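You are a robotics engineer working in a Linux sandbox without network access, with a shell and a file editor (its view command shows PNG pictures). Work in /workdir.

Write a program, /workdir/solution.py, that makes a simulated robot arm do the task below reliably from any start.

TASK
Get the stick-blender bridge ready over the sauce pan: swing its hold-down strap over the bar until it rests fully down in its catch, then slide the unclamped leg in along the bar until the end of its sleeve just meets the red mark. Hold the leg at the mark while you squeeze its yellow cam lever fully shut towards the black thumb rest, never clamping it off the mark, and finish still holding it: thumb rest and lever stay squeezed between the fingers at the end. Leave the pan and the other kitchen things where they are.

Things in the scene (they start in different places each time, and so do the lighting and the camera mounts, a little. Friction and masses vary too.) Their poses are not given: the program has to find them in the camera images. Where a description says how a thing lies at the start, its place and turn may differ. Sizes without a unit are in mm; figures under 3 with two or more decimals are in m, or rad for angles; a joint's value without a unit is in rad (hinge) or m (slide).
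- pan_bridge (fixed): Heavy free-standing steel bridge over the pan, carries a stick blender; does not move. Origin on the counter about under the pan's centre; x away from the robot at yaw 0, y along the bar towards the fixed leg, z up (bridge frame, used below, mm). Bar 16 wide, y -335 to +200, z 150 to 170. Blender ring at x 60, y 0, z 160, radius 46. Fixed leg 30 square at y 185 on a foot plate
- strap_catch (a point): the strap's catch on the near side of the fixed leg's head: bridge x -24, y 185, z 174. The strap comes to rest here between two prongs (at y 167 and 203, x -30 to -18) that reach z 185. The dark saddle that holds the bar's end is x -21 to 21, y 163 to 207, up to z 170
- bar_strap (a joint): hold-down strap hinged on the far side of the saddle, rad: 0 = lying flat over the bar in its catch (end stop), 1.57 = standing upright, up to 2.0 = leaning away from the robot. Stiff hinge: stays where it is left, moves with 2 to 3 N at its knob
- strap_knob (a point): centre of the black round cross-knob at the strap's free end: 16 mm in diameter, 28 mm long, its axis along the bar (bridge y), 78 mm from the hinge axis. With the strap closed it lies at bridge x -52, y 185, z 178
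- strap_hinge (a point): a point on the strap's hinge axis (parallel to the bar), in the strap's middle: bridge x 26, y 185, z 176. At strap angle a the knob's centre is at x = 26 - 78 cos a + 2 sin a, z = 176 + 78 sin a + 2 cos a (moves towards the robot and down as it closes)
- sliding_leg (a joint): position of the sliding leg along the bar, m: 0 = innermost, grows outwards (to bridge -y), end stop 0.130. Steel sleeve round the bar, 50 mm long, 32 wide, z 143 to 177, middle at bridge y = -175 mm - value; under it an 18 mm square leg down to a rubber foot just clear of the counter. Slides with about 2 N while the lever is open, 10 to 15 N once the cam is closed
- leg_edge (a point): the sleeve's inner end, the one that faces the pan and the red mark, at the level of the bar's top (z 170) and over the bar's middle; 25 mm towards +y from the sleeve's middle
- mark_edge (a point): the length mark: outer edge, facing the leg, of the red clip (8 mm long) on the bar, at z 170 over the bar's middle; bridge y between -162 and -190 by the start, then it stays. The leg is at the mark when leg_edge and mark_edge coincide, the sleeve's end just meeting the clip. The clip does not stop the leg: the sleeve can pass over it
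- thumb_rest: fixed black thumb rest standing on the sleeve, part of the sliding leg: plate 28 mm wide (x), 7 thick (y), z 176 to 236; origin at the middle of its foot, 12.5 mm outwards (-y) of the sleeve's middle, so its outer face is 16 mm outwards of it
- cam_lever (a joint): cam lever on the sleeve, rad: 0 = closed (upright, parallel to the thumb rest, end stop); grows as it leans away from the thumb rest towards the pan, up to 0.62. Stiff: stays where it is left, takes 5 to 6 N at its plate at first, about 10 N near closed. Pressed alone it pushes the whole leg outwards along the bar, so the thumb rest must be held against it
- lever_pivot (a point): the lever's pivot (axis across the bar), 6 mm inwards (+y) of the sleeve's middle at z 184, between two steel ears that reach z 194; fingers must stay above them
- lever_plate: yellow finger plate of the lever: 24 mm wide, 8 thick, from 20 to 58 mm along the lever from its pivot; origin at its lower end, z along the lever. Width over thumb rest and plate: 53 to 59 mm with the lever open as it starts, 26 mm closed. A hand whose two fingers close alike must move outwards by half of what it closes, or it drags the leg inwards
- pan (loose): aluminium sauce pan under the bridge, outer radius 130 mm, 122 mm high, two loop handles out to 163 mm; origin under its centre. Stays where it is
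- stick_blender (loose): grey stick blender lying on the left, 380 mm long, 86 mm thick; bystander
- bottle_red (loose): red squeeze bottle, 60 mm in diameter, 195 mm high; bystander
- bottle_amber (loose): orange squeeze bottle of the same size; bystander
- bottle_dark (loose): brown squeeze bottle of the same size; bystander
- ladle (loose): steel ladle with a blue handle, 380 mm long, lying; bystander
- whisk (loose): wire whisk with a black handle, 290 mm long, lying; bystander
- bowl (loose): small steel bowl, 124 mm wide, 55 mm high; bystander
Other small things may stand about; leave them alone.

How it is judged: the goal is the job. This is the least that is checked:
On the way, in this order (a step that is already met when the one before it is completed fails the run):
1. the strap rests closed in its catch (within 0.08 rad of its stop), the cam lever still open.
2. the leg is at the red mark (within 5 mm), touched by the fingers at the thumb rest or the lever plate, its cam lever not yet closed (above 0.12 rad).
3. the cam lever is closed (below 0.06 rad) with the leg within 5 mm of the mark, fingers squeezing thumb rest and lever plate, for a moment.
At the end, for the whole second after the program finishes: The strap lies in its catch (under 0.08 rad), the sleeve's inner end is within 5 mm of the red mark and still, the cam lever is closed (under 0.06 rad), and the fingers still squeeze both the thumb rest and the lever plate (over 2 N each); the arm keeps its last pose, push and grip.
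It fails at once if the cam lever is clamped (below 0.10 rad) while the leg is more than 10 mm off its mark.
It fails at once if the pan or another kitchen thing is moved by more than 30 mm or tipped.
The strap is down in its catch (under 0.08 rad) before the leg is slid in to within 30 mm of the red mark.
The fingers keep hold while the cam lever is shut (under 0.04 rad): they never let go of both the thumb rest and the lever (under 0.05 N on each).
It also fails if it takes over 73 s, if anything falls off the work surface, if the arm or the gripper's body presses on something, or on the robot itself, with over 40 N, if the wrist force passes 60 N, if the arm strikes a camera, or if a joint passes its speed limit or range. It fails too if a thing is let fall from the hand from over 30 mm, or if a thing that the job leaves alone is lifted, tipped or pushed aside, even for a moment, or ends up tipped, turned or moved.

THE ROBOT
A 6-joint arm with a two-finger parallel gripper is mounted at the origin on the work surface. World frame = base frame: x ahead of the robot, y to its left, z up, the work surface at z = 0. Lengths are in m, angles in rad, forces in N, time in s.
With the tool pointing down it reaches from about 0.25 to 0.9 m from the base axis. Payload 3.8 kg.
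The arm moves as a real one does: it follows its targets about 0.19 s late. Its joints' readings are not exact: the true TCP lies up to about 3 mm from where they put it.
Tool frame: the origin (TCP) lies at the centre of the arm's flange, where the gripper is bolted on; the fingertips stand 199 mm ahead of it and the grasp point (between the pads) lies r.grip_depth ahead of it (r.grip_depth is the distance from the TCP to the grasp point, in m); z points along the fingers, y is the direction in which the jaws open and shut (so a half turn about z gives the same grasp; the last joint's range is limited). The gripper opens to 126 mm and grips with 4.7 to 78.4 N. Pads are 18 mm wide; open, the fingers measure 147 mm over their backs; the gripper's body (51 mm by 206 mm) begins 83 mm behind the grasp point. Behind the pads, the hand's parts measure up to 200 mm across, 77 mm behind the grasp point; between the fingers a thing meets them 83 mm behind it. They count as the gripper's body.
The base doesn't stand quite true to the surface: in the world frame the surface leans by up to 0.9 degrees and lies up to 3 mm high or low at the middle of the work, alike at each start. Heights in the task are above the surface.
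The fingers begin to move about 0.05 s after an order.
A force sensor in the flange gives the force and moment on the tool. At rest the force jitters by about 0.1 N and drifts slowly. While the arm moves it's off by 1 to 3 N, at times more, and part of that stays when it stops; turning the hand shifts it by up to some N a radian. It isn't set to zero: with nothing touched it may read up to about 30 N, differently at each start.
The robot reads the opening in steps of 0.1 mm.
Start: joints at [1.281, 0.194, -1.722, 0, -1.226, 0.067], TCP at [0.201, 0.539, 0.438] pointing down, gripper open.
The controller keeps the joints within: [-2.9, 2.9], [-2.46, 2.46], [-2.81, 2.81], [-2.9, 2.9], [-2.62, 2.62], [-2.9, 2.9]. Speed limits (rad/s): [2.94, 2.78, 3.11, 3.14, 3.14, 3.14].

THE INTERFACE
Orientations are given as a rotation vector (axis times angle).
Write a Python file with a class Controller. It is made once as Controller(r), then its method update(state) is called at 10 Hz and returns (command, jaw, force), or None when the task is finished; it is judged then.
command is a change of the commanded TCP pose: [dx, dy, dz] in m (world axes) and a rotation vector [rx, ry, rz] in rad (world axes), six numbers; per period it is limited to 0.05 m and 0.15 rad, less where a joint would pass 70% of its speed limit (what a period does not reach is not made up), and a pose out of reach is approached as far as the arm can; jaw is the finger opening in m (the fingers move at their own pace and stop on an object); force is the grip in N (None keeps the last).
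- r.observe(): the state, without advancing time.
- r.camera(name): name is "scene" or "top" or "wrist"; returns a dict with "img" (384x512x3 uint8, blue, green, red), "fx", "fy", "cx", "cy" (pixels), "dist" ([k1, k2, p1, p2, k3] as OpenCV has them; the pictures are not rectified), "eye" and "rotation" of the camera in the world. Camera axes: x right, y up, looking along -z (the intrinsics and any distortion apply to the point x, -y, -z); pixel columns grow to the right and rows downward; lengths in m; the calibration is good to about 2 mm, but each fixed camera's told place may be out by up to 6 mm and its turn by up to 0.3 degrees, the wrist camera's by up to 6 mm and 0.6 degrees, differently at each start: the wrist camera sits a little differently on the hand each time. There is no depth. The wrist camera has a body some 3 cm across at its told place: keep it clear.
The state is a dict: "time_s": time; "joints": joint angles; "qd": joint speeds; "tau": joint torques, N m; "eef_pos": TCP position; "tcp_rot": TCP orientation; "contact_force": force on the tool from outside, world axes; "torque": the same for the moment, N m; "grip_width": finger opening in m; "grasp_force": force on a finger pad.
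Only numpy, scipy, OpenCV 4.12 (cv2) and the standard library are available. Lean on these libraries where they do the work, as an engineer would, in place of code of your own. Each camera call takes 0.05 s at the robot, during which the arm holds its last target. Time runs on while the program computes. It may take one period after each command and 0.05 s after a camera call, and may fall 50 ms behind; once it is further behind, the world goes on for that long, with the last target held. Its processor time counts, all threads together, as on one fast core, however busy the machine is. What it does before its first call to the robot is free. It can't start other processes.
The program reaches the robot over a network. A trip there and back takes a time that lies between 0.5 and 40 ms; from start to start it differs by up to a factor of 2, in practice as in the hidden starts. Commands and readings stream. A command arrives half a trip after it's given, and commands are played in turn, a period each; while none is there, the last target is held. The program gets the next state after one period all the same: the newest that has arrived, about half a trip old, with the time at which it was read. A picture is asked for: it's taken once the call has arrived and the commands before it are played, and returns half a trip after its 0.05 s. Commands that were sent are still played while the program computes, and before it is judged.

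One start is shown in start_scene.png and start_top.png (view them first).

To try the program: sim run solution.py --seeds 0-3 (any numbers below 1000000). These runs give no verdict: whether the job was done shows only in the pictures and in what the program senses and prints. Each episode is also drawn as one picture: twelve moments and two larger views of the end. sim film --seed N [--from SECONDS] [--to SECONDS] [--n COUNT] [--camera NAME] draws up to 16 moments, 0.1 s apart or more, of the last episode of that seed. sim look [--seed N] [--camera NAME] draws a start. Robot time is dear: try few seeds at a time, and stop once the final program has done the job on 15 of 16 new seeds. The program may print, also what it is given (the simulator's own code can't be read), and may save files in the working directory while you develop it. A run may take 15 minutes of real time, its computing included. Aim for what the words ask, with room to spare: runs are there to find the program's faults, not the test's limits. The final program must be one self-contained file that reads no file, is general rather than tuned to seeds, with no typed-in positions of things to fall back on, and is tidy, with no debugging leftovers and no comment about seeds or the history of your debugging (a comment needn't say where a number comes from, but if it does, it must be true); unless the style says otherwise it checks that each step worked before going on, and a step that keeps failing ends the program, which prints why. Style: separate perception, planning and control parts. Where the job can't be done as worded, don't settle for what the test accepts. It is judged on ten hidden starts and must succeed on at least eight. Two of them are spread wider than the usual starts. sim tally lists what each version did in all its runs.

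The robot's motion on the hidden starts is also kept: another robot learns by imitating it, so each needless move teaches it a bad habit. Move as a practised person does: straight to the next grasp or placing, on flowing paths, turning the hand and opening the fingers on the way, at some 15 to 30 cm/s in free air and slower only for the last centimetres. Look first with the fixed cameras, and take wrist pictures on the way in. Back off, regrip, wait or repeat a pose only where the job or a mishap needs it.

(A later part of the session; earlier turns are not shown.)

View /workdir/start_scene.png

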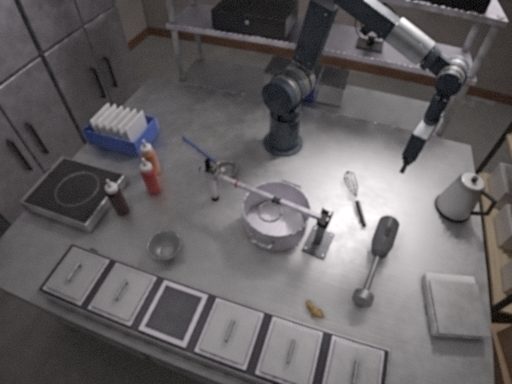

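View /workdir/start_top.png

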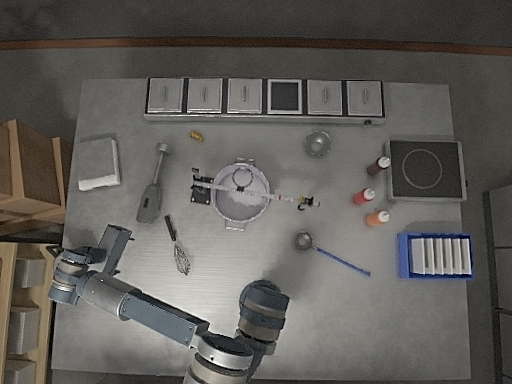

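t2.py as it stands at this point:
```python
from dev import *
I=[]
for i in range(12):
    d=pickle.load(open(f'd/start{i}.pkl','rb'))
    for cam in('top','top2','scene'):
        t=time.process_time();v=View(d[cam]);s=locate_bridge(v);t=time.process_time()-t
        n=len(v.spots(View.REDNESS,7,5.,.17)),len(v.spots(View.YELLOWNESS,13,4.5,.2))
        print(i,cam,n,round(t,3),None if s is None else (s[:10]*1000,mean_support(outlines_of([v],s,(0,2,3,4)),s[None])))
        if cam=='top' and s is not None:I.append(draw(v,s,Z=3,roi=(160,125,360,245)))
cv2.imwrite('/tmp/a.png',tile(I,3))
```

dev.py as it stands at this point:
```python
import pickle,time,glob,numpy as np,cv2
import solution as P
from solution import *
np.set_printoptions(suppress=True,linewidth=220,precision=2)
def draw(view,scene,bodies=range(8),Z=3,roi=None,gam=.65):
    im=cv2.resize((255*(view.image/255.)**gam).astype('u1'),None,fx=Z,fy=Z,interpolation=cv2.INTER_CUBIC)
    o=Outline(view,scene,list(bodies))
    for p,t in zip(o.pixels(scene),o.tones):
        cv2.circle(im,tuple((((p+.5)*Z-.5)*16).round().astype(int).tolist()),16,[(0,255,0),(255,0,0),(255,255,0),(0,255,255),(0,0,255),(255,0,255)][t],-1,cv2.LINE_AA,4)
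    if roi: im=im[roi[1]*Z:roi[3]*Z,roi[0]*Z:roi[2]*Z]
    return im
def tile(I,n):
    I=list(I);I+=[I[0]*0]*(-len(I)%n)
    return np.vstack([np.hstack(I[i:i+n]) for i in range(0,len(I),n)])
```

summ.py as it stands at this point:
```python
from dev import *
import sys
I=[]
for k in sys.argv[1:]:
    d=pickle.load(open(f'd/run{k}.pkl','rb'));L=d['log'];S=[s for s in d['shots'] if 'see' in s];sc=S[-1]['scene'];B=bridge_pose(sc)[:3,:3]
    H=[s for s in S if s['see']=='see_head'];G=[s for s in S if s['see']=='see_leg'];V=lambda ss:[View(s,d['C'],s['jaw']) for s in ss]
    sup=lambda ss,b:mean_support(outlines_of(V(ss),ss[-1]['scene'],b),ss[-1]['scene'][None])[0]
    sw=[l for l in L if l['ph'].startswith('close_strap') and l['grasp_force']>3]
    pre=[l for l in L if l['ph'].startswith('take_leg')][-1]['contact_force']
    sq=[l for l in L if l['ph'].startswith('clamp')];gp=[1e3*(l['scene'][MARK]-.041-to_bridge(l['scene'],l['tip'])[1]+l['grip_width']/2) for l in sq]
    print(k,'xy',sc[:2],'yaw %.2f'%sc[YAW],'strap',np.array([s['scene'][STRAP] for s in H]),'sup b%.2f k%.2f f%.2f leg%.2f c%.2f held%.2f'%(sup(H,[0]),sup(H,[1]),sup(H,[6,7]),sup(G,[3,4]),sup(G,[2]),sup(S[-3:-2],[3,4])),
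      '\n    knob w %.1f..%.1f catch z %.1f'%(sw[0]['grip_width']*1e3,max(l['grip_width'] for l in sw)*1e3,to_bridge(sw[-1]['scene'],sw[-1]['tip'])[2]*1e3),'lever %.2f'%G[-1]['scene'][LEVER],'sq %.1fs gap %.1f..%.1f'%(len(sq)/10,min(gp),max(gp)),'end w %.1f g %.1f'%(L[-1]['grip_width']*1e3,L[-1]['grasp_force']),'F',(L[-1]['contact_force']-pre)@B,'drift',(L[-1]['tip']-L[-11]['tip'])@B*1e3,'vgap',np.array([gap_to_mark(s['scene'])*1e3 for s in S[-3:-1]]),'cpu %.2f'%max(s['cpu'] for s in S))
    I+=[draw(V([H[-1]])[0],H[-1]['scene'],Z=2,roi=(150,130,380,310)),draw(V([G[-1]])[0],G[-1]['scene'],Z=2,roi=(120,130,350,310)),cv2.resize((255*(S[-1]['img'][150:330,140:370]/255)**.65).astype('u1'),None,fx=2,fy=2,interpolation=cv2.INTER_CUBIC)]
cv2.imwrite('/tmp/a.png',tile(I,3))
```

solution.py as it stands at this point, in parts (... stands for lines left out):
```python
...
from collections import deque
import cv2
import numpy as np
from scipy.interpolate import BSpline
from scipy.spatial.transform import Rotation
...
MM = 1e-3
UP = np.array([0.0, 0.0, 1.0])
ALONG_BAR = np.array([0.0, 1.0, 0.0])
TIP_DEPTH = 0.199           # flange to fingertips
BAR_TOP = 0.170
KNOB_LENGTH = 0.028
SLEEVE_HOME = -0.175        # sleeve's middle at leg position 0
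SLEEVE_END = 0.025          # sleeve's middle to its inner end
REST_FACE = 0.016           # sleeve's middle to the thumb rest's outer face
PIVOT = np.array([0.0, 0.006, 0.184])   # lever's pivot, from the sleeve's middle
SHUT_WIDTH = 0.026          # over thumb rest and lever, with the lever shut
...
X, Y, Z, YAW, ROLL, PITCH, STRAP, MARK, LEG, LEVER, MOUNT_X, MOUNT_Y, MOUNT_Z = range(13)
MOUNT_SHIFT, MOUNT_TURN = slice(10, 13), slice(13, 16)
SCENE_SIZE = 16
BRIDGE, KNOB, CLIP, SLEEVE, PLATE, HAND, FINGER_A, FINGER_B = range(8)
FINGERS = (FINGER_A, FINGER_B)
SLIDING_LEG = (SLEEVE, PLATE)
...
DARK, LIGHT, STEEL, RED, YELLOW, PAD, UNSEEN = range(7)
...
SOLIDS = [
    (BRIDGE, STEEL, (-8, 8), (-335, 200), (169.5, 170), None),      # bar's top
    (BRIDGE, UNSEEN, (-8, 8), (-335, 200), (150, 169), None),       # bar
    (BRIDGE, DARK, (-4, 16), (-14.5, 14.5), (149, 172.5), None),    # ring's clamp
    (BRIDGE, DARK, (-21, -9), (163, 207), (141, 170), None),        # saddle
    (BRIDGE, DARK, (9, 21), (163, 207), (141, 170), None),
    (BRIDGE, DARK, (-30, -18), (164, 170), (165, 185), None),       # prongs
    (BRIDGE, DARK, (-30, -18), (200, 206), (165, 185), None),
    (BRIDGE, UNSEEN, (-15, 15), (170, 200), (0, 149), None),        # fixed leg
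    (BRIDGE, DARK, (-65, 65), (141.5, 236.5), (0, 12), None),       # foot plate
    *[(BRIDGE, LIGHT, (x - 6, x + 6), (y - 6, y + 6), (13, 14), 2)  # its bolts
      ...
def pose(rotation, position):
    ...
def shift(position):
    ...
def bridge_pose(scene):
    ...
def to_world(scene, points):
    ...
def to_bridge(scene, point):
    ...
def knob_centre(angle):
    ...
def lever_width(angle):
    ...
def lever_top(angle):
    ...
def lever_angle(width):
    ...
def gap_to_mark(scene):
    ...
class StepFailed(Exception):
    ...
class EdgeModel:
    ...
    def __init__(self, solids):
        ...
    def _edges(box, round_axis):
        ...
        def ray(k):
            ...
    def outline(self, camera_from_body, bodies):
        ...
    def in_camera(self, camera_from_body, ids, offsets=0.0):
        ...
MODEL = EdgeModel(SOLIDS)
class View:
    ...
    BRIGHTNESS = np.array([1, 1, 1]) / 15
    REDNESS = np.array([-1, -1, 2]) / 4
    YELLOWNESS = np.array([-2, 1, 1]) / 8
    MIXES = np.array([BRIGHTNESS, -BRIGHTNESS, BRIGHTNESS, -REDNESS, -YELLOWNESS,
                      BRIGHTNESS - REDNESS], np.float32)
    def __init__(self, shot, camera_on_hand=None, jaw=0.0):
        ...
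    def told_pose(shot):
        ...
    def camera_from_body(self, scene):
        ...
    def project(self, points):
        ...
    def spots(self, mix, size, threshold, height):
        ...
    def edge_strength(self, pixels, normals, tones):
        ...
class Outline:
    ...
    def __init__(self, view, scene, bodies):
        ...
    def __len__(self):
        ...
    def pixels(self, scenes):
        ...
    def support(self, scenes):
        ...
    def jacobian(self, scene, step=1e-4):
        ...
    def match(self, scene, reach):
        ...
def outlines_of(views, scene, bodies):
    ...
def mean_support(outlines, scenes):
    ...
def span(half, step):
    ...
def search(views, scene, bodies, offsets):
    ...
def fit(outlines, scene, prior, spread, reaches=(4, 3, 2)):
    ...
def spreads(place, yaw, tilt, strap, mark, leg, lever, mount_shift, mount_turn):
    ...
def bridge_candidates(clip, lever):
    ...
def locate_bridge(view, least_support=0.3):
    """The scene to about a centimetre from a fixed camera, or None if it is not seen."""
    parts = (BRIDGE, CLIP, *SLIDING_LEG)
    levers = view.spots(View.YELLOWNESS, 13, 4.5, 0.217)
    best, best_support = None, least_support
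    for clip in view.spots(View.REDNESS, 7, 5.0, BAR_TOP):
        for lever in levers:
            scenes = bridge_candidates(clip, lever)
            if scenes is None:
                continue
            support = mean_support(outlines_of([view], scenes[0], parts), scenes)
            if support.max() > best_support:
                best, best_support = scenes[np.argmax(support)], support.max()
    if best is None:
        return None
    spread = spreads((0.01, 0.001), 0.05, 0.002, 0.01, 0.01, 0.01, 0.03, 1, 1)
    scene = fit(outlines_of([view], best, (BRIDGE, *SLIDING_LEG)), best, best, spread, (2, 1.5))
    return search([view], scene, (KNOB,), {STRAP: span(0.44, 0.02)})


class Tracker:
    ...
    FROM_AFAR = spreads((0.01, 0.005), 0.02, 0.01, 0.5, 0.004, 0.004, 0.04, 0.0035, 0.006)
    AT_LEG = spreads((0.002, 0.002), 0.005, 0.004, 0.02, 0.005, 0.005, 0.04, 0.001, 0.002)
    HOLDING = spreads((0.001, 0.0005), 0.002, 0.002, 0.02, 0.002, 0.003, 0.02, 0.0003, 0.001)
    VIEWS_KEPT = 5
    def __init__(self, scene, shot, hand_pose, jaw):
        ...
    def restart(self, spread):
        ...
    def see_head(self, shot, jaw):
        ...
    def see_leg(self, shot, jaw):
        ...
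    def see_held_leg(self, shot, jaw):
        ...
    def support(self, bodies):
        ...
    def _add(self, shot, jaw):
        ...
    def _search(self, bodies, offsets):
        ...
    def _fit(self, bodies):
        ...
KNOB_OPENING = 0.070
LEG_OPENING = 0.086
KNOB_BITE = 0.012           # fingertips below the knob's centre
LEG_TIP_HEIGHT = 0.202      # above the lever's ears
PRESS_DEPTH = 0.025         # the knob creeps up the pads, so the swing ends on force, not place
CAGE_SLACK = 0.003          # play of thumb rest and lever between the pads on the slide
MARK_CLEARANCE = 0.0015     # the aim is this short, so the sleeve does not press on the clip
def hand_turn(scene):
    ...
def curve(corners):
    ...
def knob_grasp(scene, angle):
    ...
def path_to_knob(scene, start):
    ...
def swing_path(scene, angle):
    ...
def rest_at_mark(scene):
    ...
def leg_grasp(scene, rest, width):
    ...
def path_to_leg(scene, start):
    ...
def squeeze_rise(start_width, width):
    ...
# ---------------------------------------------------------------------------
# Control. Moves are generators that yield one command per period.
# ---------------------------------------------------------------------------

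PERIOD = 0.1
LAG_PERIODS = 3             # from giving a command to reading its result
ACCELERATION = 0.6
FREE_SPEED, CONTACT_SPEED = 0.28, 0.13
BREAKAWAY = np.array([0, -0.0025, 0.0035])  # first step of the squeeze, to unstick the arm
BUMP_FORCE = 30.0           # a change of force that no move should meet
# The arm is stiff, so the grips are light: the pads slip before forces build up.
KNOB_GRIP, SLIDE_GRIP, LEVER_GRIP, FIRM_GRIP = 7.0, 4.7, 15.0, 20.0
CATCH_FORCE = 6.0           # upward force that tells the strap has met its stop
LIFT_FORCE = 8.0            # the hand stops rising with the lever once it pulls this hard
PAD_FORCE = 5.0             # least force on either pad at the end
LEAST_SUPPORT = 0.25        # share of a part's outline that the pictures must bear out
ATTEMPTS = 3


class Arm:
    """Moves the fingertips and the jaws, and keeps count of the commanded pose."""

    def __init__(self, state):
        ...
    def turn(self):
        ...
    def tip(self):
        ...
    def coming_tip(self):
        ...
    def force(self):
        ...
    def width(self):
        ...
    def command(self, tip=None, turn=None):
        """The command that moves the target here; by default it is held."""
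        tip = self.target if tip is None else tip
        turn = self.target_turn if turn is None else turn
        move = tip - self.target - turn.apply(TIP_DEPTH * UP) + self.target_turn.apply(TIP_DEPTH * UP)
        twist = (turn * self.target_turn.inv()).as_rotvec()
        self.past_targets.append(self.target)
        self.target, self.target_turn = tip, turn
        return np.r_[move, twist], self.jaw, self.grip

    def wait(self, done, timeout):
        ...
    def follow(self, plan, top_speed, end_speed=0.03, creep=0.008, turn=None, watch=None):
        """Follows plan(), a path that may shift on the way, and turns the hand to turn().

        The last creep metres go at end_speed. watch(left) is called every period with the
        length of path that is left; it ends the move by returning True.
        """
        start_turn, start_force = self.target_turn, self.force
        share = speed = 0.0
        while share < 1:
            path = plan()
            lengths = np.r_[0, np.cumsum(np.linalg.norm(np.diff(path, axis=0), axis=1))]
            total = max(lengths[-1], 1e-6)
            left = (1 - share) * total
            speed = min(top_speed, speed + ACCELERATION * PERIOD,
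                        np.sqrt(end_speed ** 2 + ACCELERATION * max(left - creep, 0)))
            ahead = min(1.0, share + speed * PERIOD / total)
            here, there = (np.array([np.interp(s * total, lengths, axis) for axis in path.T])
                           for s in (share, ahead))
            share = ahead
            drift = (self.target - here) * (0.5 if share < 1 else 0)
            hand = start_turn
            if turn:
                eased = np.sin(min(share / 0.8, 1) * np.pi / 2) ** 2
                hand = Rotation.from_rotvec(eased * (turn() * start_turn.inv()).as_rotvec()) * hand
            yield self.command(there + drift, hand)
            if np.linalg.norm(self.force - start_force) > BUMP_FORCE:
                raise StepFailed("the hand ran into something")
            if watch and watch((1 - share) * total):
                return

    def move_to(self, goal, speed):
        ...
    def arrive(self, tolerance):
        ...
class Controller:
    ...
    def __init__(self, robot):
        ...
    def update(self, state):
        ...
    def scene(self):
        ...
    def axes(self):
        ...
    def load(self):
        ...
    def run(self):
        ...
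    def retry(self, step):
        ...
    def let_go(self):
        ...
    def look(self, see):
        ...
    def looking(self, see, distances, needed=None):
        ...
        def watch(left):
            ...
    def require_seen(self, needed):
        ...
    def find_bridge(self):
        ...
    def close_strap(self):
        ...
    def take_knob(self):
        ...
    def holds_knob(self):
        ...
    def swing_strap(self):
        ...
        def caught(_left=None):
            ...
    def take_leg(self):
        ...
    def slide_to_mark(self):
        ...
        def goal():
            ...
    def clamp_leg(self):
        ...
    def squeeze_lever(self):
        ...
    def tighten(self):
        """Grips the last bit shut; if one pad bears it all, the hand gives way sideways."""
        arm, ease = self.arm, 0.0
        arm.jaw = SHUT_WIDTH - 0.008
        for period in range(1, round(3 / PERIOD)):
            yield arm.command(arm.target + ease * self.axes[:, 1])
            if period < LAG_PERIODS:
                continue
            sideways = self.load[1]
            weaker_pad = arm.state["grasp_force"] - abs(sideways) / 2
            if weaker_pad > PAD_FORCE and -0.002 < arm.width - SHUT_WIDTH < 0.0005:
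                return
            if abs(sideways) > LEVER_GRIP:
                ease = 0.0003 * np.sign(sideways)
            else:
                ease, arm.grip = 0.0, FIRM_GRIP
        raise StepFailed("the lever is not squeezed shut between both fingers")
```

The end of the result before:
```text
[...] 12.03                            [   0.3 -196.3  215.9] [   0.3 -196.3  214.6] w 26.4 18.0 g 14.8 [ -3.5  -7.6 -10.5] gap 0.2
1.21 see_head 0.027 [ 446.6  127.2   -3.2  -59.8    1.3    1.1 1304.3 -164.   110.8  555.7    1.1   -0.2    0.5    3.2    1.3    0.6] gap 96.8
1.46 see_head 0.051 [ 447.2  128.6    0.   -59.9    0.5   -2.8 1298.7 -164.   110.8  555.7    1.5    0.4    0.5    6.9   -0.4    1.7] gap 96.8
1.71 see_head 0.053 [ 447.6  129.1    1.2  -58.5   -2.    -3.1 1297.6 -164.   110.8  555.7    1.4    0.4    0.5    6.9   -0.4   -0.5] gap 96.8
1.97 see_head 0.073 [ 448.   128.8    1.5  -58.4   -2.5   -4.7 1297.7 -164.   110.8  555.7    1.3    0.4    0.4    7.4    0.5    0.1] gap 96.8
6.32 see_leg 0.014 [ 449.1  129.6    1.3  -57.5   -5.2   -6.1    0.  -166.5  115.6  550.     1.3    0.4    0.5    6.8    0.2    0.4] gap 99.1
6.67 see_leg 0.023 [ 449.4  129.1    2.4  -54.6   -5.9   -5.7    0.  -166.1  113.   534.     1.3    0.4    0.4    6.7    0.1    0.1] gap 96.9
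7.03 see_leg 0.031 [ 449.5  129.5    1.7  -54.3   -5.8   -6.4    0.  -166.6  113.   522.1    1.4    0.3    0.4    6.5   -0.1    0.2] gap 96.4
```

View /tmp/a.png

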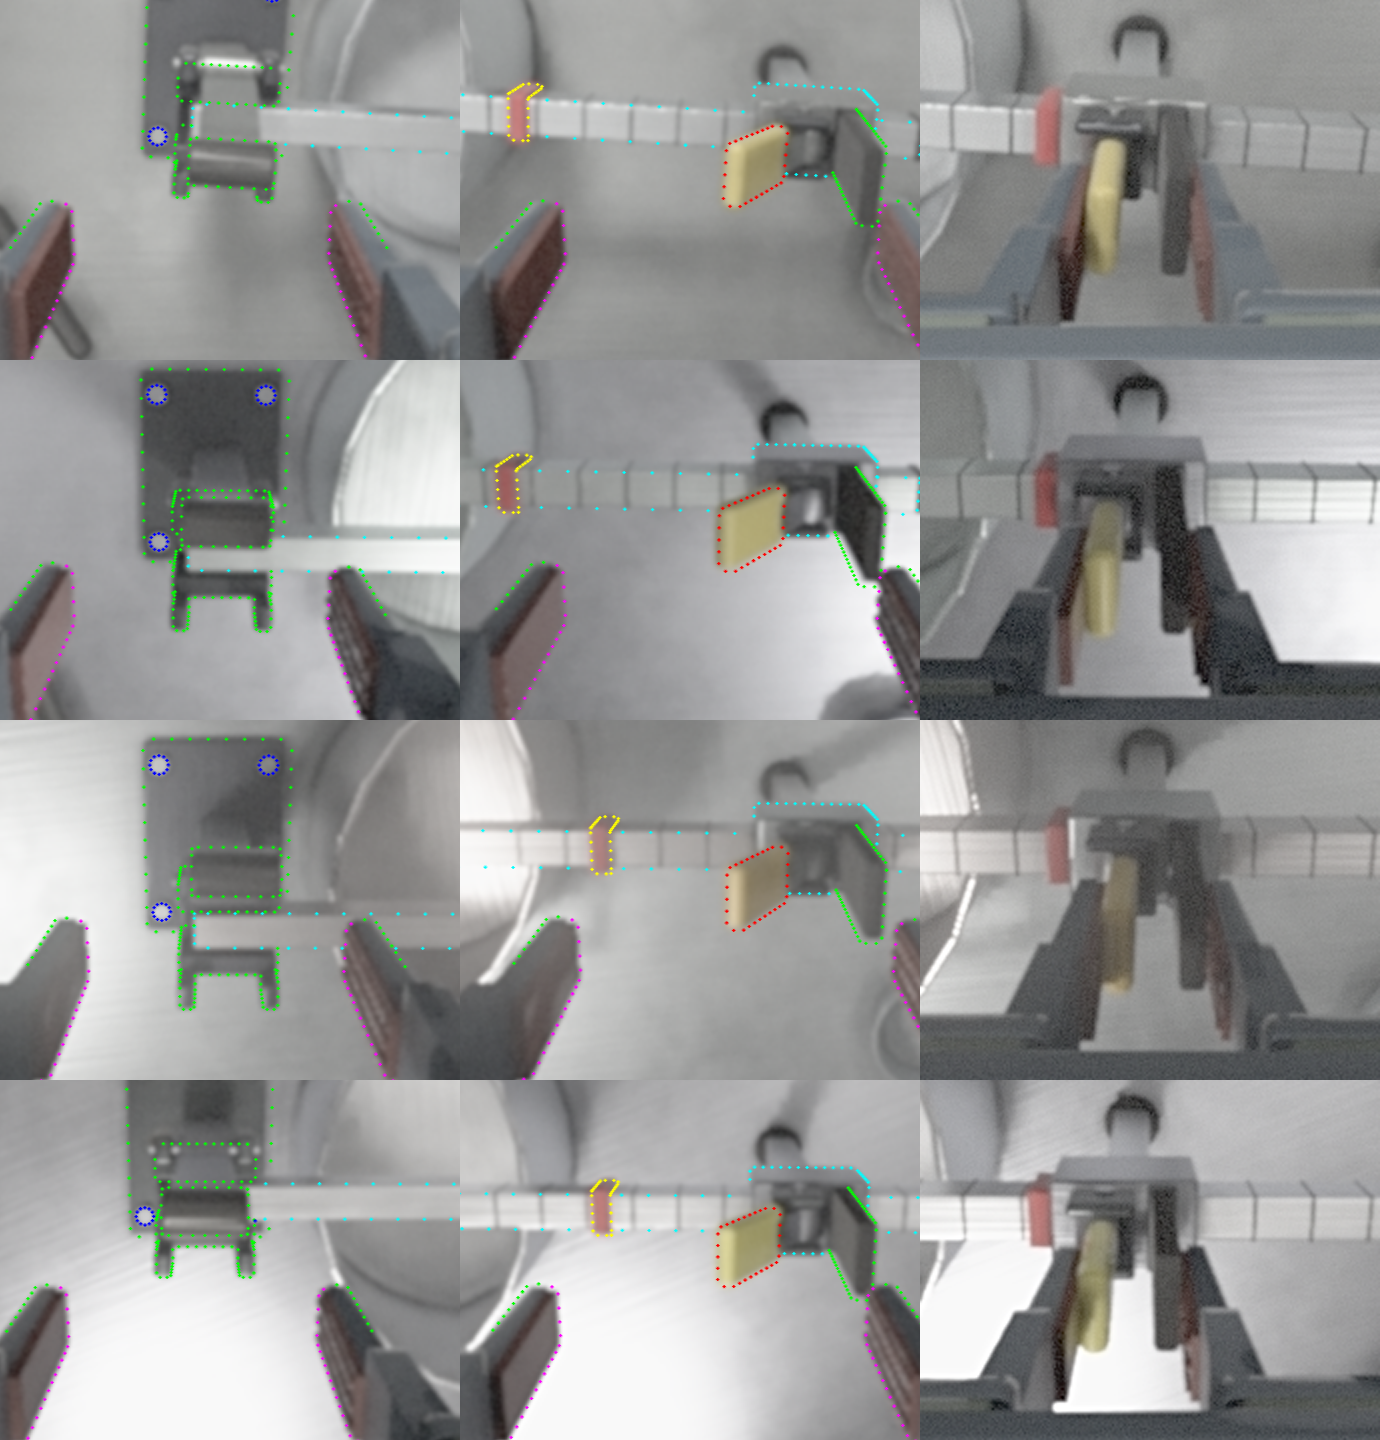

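```bash
cd /workdir; python3 - <<'E'
s=open('solution.py').read()
def rep(a,b):
    global s
    assert s.count(a)==1,a
    s=s.replace(a,b)
rep("""        move = tip - self.target - turn.apply(TIP_DEPTH * UP) + self.target_turn.apply(TIP_DEPTH * UP)
        twist = (turn * self.target_turn.inv()).as_rotvec()
""","""        twist = (turn * self.target_turn.inv()).as_rotvec()
        twist *= TURN_SPEED * PERIOD / max(np.linalg.norm(twist), TURN_SPEED * PERIOD)
        turn = Rotation.from_rotvec(twist) * self.target_turn
        move = tip - self.target - TIP_DEPTH * (turn.apply(UP) - self.target_turn.apply(UP))
""")
rep("FREE_SPEED, CONTACT_SPEED = 0.28, 0.13\n","FREE_SPEED, CONTACT_SPEED = 0.28, 0.13\nTURN_SPEED = 1.4            # just under what the controller passes on\n")
rep("""            ahead = min(1.0,""","""            if turn:                                # leave time to finish the turn on the way
                turn_time = (turn() * self.target_turn.inv()).magnitude() / TURN_SPEED
                speed = min(speed, max(left / (1.5 * turn_time + 1e-6), end_speed))
            ahead = min(1.0,""")
rep("View.YELLOWNESS, 13, 4.5","View.YELLOWNESS, 13, 4.0");rep("View.REDNESS, 7, 5.0","View.REDNESS, 7, 4.0")
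rep("SHUT_WIDTH < 0.0005","SHUT_WIDTH < 0.0008")
rep("LEAST_SUPPORT = 0.25 ","LEAST_SUPPORT = 0.2  ")
open('solution.py','w').write(s)
E
OMP_NUM_THREADS=1 python3 t2.py | grep -v top2| cut -c1-150
python3 - <<'E'
from dev import *
import solution
for k in range(3,11):
    d=pickle.load(open(f'd/run{k}.pkl','rb'));S=[s for s in d['shots'] if 'see' in s];o=[]
    H=[s for s in S if s['see']=='see_head'];G=[s for s in S if s['see']=='see_leg']
    for ss,b,e,dv in((H,[0],0,.008),(H,[1],STRAP,.15),(G,[3,4],LEG,.008),(G,[2],MARK,.008),(S[-3:-2],[3,4],LEG,.008),(S[-3:-2],[2],MARK,.006)):
        V=[View(s,d['C'],s['jaw']) for s in ss];sc=ss[-1]['scene'];w=np.tile(sc,(3,1));w[1,e]+=dv;w[2,e]-=dv
        r=mean_support(outlines_of(V,sc,b),w);o+=['%.2f/%.2f'%(r[0],max(r[1:]))]
    print(k,o)
# dry run of the approach for extreme placings: turn must finish before the descent
for x,y,yaw in((.38,.22,-.7),(.40,.2,0),(.4,.2,.7),(.7,-.1,-.6)):
    sc=np.zeros(16);sc[:2]=x,y;sc[YAW]=yaw;sc[STRAP]=1.6
    a=Arm(dict(d['log'][0]));st=a.target;rows=[]
    for c in a.follow(lambda:path_to_knob(sc,st),.28,turn=lambda:hand_turn(sc)):
        rows.append((np.linalg.norm(c[0][:3]),np.linalg.norm(c[0][3:]),np.linalg.norm(a.target-knob_grasp(sc,1.6)),(hand_turn(sc)*a.target_turn.inv()).magnitude()))
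    r=np.array(rows);print(len(r),r[:,:2].max(0).round(3).tolist(),'dist when turned',r[r[:,3]<.03][0,2].round(3), 'turn left at 40mm',r[r[:,2]<.04][0,3].round(2))
E
```

```text
0 top (3, 7) 0.067 (array([ 438.76,  133.5 ,   -0.04,  209.  ,    0.05,   -0.04, 1810.8 , -172.  ,  116.19,  562.29]), array([0.65]))
0 scene (4, 3) 0.019 (array([ 423.56,  134.68,    0.03,  211.48,   -0.07,   -0.02, 1830.8 , -176.  ,  119.91,  570.23]), array([0.41]))
1 top (4, 10) 0.064 (array([ 436.97,  208.74,   -0.02,  508.67,    0.16,    0.1 , 1570.8 , -176.  ,   74.86,  567.9 ]), array([0.65]))
1 scene (4, 6) 0.028 (array([ 446.82,  199.57,    0.02,  505.62,   -0.14,    0.07, 1610.8 , -176.  ,   74.72,  571.1 ]), array([0.51]))
2 top (3, 8) 0.02 (array([ 632.  ,   76.89,   -0.03,  208.76,    0.02,   -0.04, 1490.8 , -180.  ,   80.28,  565.15]), array([0.63]))
2 scene (2, 2) 0.021 (array([ 631.06,   75.09,   -0.04,  208.97,   -0.56,   -0.06, 1490.8 , -180.  ,   81.23,  563.1 ]), array([0.56]))
3 top (2, 4) 0.021 (array([ 495.76,   40.95,    0.02, -262.94,    0.34,   -0.07, 1750.8 , -168.  ,  106.62,  569.42]), array([0.65]))
3 scene (5, 5) 0.037 (array([ 496.57,   45.82,   -0.09, -265.41,   -0.08,   -0.19, 1710.8 , -168.  ,  106.19,  561.8 ]), array([0.62]))
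4 top (5, 9) 0.02 (array([ 619.85,  -30.84,   -0.  ,  -19.89,   -0.1 ,    0.02, 1590.8 , -180.  ,   81.39,  562.9 ]), array([0.62]))
4 scene (3, 5) 0.038 (array([ 618.9 ,  -29.22,    0.14,  -15.72,    0.02,   -0.32, 1610.8 , -184.  ,   86.23,  563.19]), array([0.55]))
5 top (2, 4) 0.02 (array([ 564.3 ,   47.41,   -0.  ,  130.81,    0.22,   -0.08, 1630.8 , -172.  ,  112.38,  564.53]), array([0.59]))
5 scene (6, 2) 0.02 (array([ 556.58,   53.06,    0.08,  131.2 ,   -0.01,   -0.17, 1630.8 , -172.  ,  109.82,  571.1 ]), array([0.61]))
6 top (4, 5) 0.051 (array([ 448.1 ,  126.07,   -0.05,  -52.82,    0.03,   -0.17, 1230.8 , -164.  ,  111.02,  554.98]), array([0.64]))
6 scene (7, 3) 0.039 (array([ 444.8 ,  132.93,   -0.16,  -59.87,   -0.3 ,    0.11, 1990.8 , -164.  ,  111.69,  578.32]), array([0.55]))
7 top (2, 5) 0.022 (array([ 473.55,  125.92,   -0.02,   39.54,   -0.13,   -0.03, 1490.8 , -172.  ,  114.02,  564.46]), array([0.57]))
7 scene (2, 2) 0.005 None
8 top (3, 9) 0.035 (array([ 519.33,  112.02,   -0.04, -126.88,    0.02,   -0.06, 1850.8 , -168.  ,   79.01,  567.37]), array([0.59]))
8 scene (4, 4) 0.02 (array([ 510.26,  115.32,   -0.1 , -121.14,    0.1 ,   -0.09, 1810.8 , -168.  ,   77.83,  573.79]), array([0.51]))
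9 top (6, 3) 0.02 (array([ 521.58,   71.78,    0.01,  -31.15,   -0.1 ,    0.02, 1710.8 , -164.  ,  112.26,  566.24]), array([0.61]))
9 scene (0, 3) 0.004 None
10 top (2, 6) 0.021 (array([ 410.17,  194.19,    0.05,   55.  ,    0.12,    0.38, 1830.8 , -160.  ,   80.91,  552.04]), array([0.55]))
10 scene (2, 2) 0.004 None
11 top (4, 8) 0.044 (array([ 555.67,   79.8 ,    0.05, -395.16,    0.15,    0.02, 1490.8 , -176.  ,   88.48,  562.21]), array([0.54]))
11 scene (4, 3) 0.042 (array([ 558.27,   86.57,    0.03, -395.24,    0.07,   -0.29, 1450.8 , -180.  ,   90.34,  565.87]), array([0.54]))
3 ['0.60/0.11', '0.62/0.07', '0.50/0.08', '0.96/-0.31', '0.41/0.07', '0.97/-0.30']
4 ['0.64/0.18', '0.71/0.20', '0.61/0.08', '0.84/-0.25', '0.55/0.10', '0.75/-0.21']
5 ['0.54/0.08', '0.69/0.08', '0.55/0.10', '0.91/-0.27', '0.42/0.07', '0.89/-0.23']
6 ['0.64/0.19', '0.75/0.15', '0.56/0.09', '0.86/-0.31', '0.51/0.13', '0.82/-0.23']
7 ['0.59/0.12', '0.72/0.20', '0.49/0.07', '0.97/-0.30', '0.40/0.04', '0.98/-0.34']
8 ['0.65/0.16', '0.54/0.10', '0.62/0.14', '0.86/-0.29', '0.54/0.13', '0.81/0.06']
9 ['0.61/0.16', '0.47/0.07', '0.50/0.09', '0.77/-0.23', '0.32/0.08', '0.78/-0.17']
10 ['0.57/0.11', '0.52/0.19', '0.59/0.11', '0.88/-0.30', '0.55/0.16', '0.87/-0.25']
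25 [0.028, 0.14] dist when turned 0.052 turn left at 40mm 0.0
20 [0.028, 0.14] dist when turned 0.068 turn left at 40mm 0.0
17 [0.028, 0.1] dist when turned 0.078 turn left at 40mm 0.0
37 [0.028, 0.118] dist when turned 0.206 turn left at 40mm 0.0
```

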